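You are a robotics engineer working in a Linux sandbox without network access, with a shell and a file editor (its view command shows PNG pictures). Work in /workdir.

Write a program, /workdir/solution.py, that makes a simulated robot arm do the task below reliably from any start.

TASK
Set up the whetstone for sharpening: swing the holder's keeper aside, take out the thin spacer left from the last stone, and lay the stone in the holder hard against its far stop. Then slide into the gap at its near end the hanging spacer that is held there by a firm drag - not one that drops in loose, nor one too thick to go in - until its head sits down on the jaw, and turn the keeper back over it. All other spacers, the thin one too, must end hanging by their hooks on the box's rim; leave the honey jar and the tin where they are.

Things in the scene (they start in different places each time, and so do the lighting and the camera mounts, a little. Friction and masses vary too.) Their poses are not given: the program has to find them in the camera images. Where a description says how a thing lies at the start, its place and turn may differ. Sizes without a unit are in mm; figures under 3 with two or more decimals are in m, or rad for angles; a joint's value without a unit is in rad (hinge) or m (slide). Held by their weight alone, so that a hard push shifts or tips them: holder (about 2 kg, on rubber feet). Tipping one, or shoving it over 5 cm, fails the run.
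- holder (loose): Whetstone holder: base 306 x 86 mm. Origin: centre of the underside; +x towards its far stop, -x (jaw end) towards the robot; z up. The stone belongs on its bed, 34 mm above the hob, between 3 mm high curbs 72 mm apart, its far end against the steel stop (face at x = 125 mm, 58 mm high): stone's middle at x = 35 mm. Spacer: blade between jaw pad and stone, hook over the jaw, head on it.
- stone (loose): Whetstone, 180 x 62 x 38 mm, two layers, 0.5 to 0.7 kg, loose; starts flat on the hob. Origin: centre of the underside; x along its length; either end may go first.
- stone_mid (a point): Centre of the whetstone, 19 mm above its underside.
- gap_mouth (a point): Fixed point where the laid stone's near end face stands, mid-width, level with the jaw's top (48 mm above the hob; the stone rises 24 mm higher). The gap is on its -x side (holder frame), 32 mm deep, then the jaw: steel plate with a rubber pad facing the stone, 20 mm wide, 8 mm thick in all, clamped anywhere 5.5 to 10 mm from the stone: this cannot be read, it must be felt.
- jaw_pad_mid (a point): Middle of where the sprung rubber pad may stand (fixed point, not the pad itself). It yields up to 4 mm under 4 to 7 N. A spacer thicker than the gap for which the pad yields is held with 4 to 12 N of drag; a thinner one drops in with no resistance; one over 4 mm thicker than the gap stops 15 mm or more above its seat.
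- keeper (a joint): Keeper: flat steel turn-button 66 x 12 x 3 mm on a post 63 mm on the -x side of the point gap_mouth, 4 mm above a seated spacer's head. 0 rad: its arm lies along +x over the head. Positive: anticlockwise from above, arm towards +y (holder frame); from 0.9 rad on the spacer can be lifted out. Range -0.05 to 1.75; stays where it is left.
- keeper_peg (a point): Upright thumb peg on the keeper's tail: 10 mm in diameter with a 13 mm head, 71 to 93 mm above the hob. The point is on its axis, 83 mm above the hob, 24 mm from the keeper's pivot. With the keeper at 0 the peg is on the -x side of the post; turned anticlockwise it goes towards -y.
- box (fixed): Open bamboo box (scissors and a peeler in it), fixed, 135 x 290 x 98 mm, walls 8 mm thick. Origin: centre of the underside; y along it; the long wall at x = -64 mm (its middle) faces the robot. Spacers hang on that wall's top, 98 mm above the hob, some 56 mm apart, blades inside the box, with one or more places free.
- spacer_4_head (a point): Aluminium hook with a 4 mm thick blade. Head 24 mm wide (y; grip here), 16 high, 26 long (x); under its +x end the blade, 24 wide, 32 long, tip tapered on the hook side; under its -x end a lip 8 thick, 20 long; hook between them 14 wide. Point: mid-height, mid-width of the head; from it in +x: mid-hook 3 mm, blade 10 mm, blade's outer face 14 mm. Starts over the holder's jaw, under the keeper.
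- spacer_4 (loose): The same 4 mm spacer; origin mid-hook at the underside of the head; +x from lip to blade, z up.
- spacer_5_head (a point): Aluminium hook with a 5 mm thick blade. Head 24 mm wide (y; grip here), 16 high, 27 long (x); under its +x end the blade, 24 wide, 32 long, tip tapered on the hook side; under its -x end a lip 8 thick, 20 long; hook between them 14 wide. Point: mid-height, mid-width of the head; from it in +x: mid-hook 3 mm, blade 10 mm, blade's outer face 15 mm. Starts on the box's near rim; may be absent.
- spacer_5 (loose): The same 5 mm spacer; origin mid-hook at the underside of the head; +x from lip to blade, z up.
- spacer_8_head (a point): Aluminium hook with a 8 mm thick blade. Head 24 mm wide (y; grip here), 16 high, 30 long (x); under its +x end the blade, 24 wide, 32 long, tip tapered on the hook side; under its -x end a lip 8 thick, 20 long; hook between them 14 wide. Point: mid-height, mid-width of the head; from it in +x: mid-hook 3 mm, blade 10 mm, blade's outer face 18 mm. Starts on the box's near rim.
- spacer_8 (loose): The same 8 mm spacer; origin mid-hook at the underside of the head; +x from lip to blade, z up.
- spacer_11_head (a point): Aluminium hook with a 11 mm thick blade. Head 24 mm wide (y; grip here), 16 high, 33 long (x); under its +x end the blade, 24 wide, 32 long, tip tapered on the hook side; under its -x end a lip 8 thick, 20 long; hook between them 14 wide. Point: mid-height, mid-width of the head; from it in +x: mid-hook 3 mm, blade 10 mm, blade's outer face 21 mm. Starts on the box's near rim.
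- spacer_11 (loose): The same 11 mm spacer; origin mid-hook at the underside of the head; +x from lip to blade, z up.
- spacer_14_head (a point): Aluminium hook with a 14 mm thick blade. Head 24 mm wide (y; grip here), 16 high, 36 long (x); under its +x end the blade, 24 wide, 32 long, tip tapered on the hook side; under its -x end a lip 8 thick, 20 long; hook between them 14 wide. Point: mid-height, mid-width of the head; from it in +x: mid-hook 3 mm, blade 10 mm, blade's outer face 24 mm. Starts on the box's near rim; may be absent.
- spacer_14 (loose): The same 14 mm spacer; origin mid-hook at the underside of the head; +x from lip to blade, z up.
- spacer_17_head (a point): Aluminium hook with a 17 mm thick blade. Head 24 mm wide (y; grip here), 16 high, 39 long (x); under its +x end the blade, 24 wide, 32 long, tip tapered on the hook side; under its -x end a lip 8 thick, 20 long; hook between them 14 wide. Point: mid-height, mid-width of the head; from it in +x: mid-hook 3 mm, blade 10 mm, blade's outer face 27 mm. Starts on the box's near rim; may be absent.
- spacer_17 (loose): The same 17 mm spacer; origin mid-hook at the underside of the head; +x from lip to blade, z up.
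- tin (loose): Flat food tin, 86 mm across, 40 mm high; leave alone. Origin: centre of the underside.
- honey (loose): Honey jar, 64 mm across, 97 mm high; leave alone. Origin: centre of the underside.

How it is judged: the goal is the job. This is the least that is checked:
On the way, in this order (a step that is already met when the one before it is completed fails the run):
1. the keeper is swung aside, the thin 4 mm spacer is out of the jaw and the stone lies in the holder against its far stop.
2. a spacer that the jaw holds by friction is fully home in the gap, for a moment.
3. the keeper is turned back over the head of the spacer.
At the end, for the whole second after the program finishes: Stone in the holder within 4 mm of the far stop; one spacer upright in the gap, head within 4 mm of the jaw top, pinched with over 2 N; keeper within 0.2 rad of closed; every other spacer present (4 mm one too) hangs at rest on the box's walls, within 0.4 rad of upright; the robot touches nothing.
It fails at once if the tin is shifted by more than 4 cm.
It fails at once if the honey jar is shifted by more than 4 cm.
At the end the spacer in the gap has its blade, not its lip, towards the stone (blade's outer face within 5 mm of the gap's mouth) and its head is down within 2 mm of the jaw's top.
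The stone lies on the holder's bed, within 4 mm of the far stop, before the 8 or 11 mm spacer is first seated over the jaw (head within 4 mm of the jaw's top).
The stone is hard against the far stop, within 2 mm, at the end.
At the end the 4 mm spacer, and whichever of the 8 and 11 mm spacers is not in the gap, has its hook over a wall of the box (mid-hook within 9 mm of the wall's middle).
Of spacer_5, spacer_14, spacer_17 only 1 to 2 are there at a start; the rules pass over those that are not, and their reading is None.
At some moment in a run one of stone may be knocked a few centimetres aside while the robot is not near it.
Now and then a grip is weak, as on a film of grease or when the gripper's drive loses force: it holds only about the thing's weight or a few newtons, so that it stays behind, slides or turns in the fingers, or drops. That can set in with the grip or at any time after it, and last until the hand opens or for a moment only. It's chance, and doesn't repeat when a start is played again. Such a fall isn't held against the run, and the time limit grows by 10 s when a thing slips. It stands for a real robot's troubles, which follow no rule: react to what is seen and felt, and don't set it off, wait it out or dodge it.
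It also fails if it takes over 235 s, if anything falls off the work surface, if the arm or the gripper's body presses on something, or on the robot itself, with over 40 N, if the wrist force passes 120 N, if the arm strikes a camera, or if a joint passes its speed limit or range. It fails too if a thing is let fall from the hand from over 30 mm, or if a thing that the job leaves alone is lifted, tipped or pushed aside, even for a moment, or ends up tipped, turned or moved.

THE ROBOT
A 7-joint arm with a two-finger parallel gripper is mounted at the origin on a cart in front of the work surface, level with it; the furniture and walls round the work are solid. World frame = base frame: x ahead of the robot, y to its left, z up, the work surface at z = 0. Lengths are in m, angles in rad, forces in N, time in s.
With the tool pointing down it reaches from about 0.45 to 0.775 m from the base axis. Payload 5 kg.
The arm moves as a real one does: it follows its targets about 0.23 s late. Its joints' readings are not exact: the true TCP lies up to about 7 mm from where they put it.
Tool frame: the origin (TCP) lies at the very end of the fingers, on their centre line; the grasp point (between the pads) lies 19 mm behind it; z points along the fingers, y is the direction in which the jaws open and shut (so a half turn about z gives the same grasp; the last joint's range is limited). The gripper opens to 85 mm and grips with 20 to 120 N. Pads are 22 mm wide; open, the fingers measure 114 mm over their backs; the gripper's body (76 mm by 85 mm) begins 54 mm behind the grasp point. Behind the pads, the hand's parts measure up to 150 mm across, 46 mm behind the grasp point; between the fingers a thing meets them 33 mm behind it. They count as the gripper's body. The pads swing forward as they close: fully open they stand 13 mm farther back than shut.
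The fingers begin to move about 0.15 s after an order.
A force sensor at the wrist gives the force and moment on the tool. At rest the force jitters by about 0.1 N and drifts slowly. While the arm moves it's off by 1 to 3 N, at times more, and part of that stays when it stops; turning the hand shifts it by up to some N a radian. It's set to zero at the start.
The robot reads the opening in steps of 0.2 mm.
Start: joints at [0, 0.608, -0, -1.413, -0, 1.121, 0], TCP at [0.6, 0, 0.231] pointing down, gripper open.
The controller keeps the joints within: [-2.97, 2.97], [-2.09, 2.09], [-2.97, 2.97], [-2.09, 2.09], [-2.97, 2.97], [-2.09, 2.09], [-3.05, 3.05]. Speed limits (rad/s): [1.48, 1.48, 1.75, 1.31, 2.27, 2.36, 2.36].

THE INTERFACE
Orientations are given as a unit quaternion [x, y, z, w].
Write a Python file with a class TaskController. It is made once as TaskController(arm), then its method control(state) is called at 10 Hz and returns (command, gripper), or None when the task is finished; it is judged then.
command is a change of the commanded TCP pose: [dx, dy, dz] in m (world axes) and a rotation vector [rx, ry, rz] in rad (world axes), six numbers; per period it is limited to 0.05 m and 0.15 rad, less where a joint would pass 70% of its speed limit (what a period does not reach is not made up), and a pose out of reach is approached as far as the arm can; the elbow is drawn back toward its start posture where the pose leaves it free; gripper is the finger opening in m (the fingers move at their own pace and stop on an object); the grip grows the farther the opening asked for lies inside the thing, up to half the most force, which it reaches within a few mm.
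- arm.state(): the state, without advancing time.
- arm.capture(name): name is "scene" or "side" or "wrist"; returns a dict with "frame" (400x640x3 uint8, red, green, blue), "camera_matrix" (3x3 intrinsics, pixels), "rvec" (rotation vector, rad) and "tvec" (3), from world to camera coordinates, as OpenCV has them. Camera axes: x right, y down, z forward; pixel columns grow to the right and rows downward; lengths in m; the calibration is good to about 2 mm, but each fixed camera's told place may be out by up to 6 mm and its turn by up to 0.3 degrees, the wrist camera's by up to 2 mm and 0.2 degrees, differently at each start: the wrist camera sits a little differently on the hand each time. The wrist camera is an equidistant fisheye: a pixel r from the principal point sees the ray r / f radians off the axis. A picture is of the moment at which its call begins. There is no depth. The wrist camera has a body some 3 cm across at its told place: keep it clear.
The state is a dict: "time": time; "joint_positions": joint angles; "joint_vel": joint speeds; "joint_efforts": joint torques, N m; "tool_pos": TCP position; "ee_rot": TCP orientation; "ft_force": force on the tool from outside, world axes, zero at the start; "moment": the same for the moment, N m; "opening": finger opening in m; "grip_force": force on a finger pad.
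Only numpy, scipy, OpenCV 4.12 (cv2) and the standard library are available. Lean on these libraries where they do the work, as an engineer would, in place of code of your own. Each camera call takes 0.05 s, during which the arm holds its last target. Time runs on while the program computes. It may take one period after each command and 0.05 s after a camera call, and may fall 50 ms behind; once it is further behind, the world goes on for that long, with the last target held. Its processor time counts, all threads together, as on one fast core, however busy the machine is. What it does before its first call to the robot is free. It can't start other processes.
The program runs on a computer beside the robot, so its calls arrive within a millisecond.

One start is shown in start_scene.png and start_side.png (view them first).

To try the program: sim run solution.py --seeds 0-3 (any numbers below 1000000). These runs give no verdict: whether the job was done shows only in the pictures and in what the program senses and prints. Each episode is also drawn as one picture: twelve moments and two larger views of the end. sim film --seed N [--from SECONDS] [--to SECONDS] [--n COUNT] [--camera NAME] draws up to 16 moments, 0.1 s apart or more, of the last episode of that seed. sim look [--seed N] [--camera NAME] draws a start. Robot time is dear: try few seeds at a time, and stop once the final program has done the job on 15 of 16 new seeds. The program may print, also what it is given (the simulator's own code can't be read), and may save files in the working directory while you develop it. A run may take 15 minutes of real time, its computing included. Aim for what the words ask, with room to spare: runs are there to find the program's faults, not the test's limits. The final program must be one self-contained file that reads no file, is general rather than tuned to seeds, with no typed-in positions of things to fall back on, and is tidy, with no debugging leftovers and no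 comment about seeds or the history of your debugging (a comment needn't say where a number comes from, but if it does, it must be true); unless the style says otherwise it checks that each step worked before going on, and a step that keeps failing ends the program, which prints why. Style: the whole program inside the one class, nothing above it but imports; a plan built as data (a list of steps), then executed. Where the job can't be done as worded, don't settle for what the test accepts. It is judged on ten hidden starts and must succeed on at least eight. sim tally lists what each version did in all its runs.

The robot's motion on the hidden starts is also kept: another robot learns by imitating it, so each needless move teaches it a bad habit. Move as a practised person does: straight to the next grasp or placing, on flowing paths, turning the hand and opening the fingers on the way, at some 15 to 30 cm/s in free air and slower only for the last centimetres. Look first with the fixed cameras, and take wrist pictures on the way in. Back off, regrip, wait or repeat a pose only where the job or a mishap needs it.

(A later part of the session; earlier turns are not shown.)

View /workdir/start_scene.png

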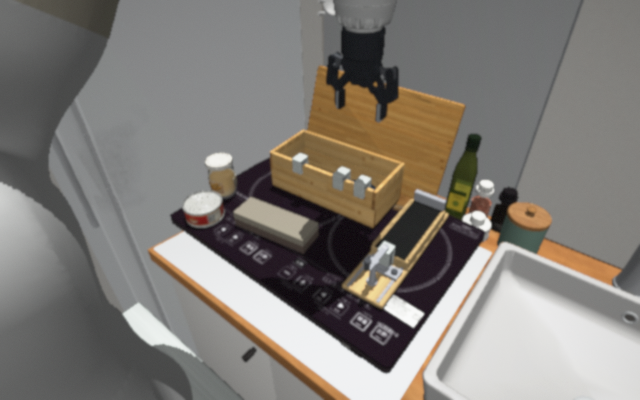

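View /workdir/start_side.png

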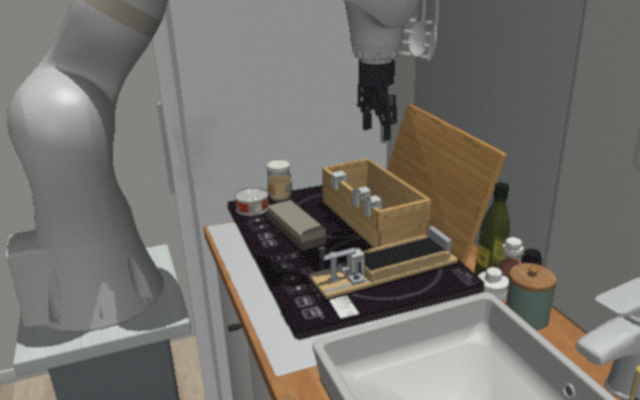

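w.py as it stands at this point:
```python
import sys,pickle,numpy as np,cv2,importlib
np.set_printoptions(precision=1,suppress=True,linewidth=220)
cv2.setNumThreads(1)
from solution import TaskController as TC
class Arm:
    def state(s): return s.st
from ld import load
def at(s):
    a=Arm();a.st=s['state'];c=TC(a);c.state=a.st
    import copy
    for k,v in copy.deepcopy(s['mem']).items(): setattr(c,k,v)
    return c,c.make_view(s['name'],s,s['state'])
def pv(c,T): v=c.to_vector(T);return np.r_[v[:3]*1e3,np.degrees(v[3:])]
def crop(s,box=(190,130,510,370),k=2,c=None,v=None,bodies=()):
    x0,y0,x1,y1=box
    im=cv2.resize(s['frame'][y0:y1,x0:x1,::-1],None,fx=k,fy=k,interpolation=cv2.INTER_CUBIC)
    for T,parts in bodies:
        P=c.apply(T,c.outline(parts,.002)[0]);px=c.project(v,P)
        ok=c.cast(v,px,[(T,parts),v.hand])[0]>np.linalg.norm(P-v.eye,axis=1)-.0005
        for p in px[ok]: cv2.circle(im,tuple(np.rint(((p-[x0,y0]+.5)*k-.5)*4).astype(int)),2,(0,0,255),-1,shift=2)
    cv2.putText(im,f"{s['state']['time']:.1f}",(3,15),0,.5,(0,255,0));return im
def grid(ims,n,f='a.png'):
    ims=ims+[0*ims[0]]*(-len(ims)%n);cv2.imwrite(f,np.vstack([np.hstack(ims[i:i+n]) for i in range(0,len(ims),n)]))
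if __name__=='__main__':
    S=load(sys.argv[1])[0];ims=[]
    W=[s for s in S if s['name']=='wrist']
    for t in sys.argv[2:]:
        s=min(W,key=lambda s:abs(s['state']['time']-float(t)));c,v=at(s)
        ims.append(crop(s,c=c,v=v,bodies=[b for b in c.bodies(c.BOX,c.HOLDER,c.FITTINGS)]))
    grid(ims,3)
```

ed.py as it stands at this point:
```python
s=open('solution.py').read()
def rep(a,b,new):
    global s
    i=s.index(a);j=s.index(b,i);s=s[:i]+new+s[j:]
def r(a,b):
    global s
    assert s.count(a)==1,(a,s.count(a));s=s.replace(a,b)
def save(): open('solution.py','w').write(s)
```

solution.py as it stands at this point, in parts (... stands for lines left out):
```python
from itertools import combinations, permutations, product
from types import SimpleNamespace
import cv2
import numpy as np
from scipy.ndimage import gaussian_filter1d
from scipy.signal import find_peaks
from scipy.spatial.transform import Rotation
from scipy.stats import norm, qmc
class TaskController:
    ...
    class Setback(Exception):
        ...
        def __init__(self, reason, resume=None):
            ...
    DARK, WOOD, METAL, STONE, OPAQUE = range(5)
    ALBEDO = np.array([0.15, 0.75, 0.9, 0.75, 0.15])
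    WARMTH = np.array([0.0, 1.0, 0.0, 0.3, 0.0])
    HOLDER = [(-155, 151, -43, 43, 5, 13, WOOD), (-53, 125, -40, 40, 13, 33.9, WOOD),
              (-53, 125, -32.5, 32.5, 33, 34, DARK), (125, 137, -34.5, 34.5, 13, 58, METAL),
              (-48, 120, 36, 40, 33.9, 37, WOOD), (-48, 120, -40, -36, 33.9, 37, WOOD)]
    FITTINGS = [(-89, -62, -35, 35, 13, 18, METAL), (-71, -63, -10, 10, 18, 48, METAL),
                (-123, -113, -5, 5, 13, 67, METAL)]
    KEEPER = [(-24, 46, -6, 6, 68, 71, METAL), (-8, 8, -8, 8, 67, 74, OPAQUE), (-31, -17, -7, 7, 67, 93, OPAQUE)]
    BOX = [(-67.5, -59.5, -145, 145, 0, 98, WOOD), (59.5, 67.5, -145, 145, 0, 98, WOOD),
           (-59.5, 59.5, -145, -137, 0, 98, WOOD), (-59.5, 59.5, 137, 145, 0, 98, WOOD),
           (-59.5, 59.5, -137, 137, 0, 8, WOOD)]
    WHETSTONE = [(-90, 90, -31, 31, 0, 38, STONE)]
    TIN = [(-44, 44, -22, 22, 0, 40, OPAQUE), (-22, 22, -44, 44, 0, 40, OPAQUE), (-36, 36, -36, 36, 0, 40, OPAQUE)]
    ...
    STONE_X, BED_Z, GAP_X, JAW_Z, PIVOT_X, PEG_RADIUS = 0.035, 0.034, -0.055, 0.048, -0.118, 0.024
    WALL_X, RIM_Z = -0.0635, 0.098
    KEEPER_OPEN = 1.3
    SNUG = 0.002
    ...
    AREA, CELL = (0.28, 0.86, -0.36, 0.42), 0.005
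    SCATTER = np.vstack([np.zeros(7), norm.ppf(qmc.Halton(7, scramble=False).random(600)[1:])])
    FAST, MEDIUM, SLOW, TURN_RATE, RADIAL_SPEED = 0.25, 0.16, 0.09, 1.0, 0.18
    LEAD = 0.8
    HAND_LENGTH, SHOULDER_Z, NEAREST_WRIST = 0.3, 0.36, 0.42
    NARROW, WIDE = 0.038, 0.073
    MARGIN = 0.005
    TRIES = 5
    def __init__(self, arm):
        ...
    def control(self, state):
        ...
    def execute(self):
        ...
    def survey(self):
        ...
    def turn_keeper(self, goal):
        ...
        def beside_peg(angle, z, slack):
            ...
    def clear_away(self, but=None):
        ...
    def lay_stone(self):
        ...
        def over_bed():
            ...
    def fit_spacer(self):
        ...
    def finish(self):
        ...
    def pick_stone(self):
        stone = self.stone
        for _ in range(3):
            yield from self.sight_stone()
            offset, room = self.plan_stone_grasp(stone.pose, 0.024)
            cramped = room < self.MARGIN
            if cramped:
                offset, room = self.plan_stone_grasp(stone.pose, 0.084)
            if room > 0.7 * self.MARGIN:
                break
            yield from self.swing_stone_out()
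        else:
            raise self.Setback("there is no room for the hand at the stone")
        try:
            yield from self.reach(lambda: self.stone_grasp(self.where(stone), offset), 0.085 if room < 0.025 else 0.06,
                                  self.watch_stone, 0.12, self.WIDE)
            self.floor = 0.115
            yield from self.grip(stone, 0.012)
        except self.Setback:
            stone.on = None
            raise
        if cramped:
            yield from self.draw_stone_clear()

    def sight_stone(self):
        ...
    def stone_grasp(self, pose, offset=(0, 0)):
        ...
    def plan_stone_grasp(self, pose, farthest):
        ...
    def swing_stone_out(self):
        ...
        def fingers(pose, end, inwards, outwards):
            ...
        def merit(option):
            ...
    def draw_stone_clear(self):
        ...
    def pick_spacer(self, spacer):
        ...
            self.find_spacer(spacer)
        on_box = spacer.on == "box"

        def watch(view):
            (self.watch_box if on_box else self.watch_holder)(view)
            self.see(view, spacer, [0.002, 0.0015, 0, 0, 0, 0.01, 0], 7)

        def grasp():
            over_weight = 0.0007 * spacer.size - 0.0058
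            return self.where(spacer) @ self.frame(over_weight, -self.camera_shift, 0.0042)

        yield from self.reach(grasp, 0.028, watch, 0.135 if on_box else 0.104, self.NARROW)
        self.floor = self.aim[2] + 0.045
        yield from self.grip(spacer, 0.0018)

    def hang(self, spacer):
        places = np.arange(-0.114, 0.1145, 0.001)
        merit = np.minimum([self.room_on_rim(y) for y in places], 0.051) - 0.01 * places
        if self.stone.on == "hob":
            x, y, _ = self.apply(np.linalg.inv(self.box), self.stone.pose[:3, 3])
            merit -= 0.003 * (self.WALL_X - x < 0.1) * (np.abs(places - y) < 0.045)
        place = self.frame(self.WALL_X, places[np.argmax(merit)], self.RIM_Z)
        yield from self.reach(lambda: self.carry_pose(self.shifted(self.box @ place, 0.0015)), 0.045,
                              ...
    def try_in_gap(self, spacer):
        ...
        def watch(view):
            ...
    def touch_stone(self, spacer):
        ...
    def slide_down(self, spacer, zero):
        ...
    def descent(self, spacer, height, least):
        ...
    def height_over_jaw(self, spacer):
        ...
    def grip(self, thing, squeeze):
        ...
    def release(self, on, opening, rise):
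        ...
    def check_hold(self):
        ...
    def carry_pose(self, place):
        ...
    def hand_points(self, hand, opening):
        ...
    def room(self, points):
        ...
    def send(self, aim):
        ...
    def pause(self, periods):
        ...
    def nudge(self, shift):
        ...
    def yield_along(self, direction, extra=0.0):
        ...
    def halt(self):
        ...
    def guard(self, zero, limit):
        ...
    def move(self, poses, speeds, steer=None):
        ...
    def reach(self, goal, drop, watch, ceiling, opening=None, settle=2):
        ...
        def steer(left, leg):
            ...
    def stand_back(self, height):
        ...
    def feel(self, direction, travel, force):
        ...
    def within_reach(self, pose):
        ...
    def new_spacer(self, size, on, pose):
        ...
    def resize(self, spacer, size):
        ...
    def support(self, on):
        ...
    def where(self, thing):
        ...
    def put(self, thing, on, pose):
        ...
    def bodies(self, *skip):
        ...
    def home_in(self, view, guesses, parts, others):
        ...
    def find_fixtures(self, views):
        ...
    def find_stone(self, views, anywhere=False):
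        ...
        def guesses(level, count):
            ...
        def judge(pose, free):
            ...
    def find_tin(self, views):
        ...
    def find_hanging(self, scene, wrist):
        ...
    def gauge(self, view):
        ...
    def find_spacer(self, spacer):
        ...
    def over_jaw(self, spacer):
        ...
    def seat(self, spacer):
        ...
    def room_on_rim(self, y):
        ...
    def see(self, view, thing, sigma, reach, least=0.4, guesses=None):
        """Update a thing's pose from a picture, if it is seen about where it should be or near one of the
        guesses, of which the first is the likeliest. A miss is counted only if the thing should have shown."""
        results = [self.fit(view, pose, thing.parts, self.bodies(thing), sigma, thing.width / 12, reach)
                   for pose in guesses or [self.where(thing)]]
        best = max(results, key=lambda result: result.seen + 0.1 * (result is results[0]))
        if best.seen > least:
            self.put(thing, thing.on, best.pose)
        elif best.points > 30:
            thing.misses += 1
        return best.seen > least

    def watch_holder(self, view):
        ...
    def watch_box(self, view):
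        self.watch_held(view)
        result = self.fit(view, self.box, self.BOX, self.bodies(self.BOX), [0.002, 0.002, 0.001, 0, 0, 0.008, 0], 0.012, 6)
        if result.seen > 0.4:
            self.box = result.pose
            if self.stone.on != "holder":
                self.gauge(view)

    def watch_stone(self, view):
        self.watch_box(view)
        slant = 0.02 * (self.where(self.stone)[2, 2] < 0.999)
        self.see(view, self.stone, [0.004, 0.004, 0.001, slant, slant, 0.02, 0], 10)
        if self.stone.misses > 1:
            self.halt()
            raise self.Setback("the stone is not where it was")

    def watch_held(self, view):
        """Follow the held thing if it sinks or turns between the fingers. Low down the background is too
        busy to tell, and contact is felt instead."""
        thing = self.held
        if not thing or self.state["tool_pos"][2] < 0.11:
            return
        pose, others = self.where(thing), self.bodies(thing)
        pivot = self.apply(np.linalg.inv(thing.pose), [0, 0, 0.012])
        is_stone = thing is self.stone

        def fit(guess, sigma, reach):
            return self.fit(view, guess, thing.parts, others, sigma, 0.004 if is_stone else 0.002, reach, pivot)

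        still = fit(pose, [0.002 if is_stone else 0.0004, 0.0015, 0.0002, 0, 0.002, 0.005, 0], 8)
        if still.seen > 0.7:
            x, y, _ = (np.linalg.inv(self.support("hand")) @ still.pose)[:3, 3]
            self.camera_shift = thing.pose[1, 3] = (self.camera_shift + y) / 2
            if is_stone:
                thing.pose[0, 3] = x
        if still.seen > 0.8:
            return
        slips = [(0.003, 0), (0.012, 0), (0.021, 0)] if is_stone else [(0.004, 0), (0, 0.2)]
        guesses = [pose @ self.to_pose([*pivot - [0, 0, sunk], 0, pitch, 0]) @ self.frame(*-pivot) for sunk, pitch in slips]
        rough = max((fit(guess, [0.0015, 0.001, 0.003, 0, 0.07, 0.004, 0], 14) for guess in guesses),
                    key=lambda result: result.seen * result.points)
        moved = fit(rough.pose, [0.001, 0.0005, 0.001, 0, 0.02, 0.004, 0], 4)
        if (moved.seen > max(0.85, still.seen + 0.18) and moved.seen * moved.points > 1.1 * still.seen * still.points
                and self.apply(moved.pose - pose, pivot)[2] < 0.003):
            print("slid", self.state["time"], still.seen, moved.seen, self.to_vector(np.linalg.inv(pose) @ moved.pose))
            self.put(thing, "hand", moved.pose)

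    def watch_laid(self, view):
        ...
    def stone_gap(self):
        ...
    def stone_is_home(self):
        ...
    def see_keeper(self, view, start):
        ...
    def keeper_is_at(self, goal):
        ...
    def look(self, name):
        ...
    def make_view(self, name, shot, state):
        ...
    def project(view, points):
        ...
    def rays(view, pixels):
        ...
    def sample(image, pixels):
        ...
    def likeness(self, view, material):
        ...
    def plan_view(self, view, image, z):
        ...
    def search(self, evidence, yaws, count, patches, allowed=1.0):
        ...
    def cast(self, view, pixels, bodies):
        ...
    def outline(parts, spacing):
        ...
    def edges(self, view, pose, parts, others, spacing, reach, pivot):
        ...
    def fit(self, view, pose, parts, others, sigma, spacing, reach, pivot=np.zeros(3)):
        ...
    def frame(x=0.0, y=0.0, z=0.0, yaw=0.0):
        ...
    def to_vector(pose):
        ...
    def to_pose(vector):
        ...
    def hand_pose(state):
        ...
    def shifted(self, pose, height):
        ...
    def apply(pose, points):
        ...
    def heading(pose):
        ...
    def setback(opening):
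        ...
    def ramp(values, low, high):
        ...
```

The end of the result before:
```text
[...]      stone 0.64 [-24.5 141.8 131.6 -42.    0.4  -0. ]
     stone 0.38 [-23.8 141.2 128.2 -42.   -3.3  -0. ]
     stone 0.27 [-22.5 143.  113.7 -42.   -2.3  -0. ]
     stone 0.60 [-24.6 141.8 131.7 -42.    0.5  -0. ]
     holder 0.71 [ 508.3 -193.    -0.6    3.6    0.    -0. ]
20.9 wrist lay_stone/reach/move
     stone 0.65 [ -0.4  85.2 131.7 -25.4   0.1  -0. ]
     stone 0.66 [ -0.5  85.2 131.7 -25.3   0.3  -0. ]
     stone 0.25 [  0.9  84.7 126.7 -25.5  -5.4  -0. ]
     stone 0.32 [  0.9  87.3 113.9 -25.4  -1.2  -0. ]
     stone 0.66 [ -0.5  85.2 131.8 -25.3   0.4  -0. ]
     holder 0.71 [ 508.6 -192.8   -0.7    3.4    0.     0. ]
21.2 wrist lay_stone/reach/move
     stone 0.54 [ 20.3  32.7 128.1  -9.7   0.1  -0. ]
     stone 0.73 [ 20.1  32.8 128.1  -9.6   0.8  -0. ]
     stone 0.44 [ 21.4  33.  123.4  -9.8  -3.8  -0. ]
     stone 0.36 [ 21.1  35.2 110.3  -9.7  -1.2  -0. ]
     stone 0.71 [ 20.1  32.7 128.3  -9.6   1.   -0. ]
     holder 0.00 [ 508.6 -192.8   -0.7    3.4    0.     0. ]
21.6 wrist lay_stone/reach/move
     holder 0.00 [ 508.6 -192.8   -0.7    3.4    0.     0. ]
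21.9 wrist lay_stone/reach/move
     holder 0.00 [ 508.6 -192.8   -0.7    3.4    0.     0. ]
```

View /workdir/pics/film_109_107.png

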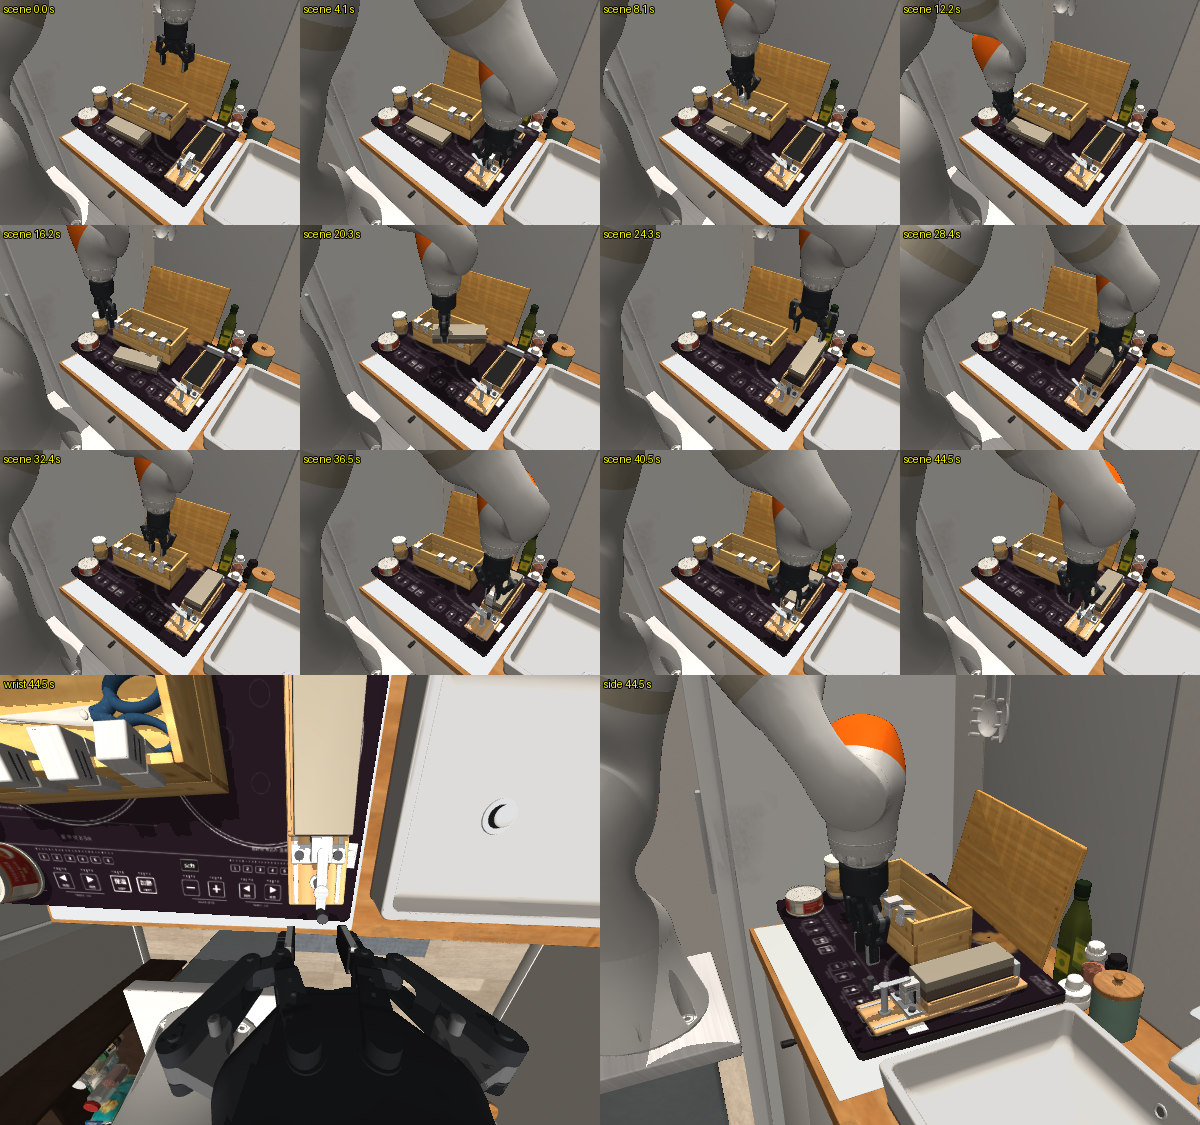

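```bash
cd /workdir && cat > t17.py <<'E'
from w import *
S=load(sys.argv[1])[0];ims=[];W=[s for s in S if s['name']=='wrist']
for t in sys.argv[2:]:
    s=min(W,key=lambda s:abs(s['state']['time']-float(t)));c,v=at(s)
    ims.append(crop(s,(160,0,480,340),2,c,v,[(c.where(c.stone),c.WHETSTONE)]))
grid(ims,3)
E
python3 t17.py 31024 16.4 17.4 18.1 19.9 20.6 21.2
```

View /workdir/a.png

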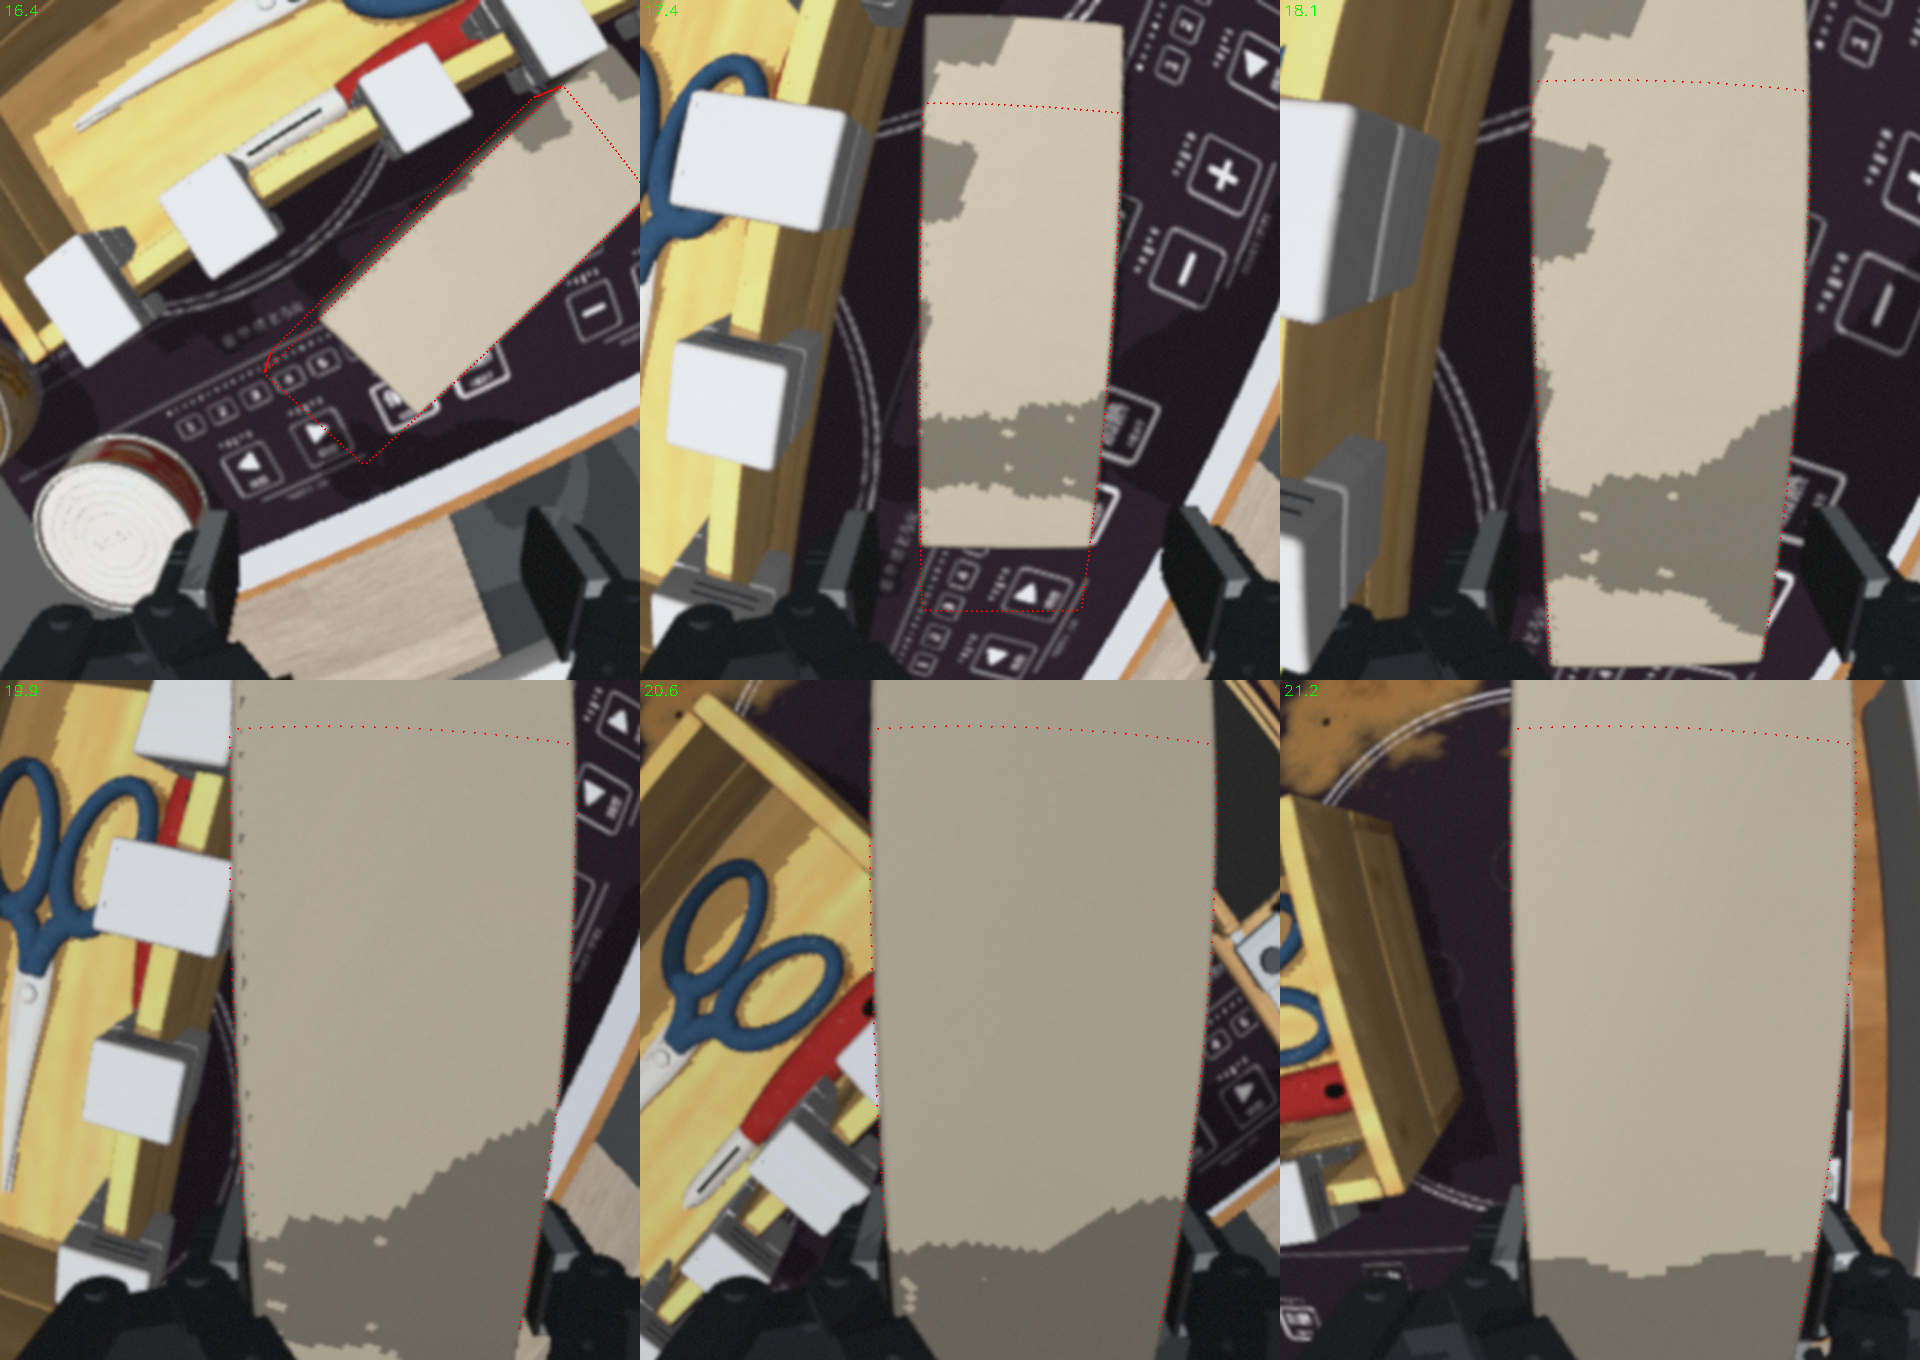

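```bash
cd /workdir && python3 - <<'E'
from ed import *
rep('''        results = [self.fit(view, pose, thing.parts, self.bodies(thing), sigma''','''        best = max(results, key=lambda result: result.seen + 0.1 *''','''        results = []
        for pose in guesses or [self.where(thing)]:
            results.append(self.fit(view, pose, thing.parts, self.bodies(thing), sigma, thing.width / 12, reach))
            if results[0].seen > 0.88:
                break
''')
rep('''    def watch_stone(self''','''    def watch_held''','''    def watch_stone(self, view):
        """Follow the stone on the way to it. Its long edges alone would not show a knock along them."""
        self.watch_box(view)
        pose = self.where(self.stone)
        slant = 0.02 * (pose[2, 2] < 0.999)
        self.see(view, self.stone, [0.005, 0.004, 0.001, slant, slant, 0.02, 0], 10, 0.4,
                 [pose @ self.frame(along) for along in (0, -0.016, 0.016, -0.032, 0.032)])
        if self.stone.misses > 1:
            self.halt()
            raise self.Setback("the stone is not where it was")

''')
r('''        try:
            yield from self.reach(lambda: self.stone_grasp(self.where(stone), offset), 0.085 if room < 0.025 else 0.06,
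                                  self.watch_stone, 0.12, self.WIDE)
''','''
        def grasp():
            pose = self.stone_grasp(stone.pose, offset)
            if self.room(self.hand_points(pose, self.WIDE)) <= 0:
                self.halt()
                raise self.Setback("the stone has moved to where the hand has no room")
            return pose

        try:
            yield from self.reach(grasp, 0.085 if room < 0.025 else 0.06, self.watch_stone, 0.12, self.WIDE)
''')
save()
E
cat > t18.py <<'E'
from w import *
import time
for k in sys.argv[1:]:
  S=load(k)[0];st=None;print(k)
  for s in S:
    if s['name']=='wrist' and 'pick_stone/reach' in s['w']:
        c,v=at(s)
        if st is not None and s['state']['time']-t0<1: c.stone=st
        p=c.where(c.stone);t=time.process_time();t0=s['state']['time']
        try: c.watch_stone(v)
        except Exception as e: print(e)
        st=c.stone;print(f"  {t0:.1f}",pv(c,np.linalg.inv(p)@c.where(st))[:4],st.misses,round(time.process_time()-t,2))
E
python3 t18.py 31024 29965 31673 31598 30307 31349
```

```text
31024
  15.7 [ 0.1 -0.3 -1.1 -0. ] 0 0.2
  16.1 [26.8  5.7 -0.8 -0. ] 0 0.26
  16.4 [ 0.  -0.2 -0.5 -0. ] 0 0.23
  16.8 [-0.1 -0.1 -0.1 -0. ] 0 0.23
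  17.1 [-0.2 -0.2 -0.1 -0. ] 0 0.13
  17.4 [-0.7 -0.  -0.3 -0.1] 0 0.07
  17.8 [-0.5 -0.  -0.   0.1] 0 0.05
  18.1 [-0.   0.1  0.1  0. ] 0 0.04
  25.1 [ 0.3  0.2 -0.1  0. ] 0 0.15
  25.4 [ 0.2 -0.1  0.3  0. ] 0 0.15
  25.8 [-0.1 -0.1  0.3 -0.1] 0 0.1
  26.1 [-0.  -0.1  0.  -0. ] 0 0.06
29965
  9.1 [-0.1 -0.6 -0.3 -0.2] 0 0.23
  9.5 [-0.3  0.3 -0.2  0.1] 0 0.13
  9.8 [-0.4 -0.1 -0.2  0.2] 0 0.18
  10.2 [-0.4 -0.2 -0.1  0.1] 0 0.23
  10.5 [-0.3 -0.4  0.4  0. ] 0 0.21
  10.9 [-0.2 -0.   0.  -0. ] 0 0.07
  11.2 [ 0.1 -0.1 -0.2  0. ] 0 0.1
  11.6 [ 0.1  0.1 -0.  -0.1] 0 0.04
  33.4 [ 0.3  0.2  0.2 -0. ] 0 0.23
  33.7 [-0.1  0.4 -0.1 -0.1] 0 0.23
  34.1 [ 0.2  0.3 -0.5 -0.1] 0 0.16
  34.4 [-0.   0.5  0.  -0.1] 0 0.24
  34.8 [0.3 0.7 0.5 0. ] 0 0.11
  35.1 [-0.   0.3  1.5 -0.5] 0 0.06
  35.5 [ 0.1 -0.1 -1.3  0.3] 0 0.05
31673
  9.3 [-0.   0.3 -0.1 -0.1] 0 0.21
  9.7 [-0.   0.2 -0.  -0.1] 0 0.23
  10.0 [-0.5  0.1 -0.   0.1] 0 0.25
  10.4 [-0.1  0.  -0.1  0.1] 0 0.23
  10.7 [-0.1  0.1 -0.3 -0. ] 0 0.26
  11.1 [-0.   0.3 -0.  -0.1] 0 0.14
  11.4 [-0.   0.2 -0.6  0. ] 0 0.1
  11.8 [-0.1  0.1 -0.3  0.1] 0 0.05
  36.0 [-0.  0.  0. -0.] 0 0.16
  36.3 [-0.  0.  0. -0.] 0 0.2
  36.7 [-0.4 -0.3  0.1  0.1] 0 0.23
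  37.0 [ 0.4  0.2 -0.1 -0.1] 0 0.23
  37.4 [ 0.2 -0.1 -0.2 -0.1] 0 0.16
  37.7 [-0.3 -0.1 -0.6 -0.1] 0 0.16
  38.1 [ 0.1  0.3 -0.4 -0.1] 0 0.09
  38.4 [0.3 0.3 1.4 0. ] 0 0.05
  38.8 [ 0.   0.4  0.8 -0.2] 0 0.05
  39.1 [ 0.2  0.  -1.7  0.1] 0 0.04
31598
  9.6 [-0.1  0.3  0.  -0. ] 0 0.27
  9.9 [-0.1  0.  -0.2  0. ] 0 0.22
  10.3 [-0.2  0.3 -0.4 -0. ] 0 0.13
  10.6 [ 0.   0.  -0.3 -0. ] 0 0.25
  11.0 [-0.3 -0.2 -0.  -0. ] 0 0.24
  11.3 [ 0.5 -0.1  0.4  0. ] 0 0.12
  11.7 [ 0.1 -0.  -0.3 -0. ] 0 0.09
  12.0 [ 0.2 -0.1  0.   0. ] 0 0.05
  12.4 [ 0.  -0.1  0.   0. ] 0 0.04
30307
  9.8 [-0.5 -0.6 -1.4 -0.3] 0 0.27
  10.1 [ 0.4 -0.5 -0.9 -0.1] 0 0.23
  10.5 [ 0.4 -0.4 -0.6  0.1] 0 0.07
  10.8 [ 0.4 -0.4 -0.5 -0.1] 0 0.2
  11.2 [0.4 0.1 0.2 0.1] 0 0.18
  11.5 [-0.1 -0.3 -0.6 -0.1] 0 0.04
  11.9 [-0.2  0.3  0.   0. ] 0 0.04
  12.2 [-0.   0.1  0.2  0.1] 0 0.03
31349
  9.2 [-1.6  1.  -0.1 -0.1] 0 0.19
  9.5 [-0.4 -0.8 -0.1  0.6] 0 0.2
  9.9 [ 0.1  0.1 -0.4  0.2] 0 0.22
  10.2 [-4.3 -0.2  0.1  0.1] 0 0.19
  10.6 [ 4.  -0.  -0.6 -0.1] 0 0.1
  10.9 [ 1.  -0.3 -1.  -0.4] 0 0.08
  11.3 [ 0.2 -0.2 -0.3 -0.2] 0 0.04
  11.6 [ 0.1  0.1  0.  -0. ] 0 0.04
```

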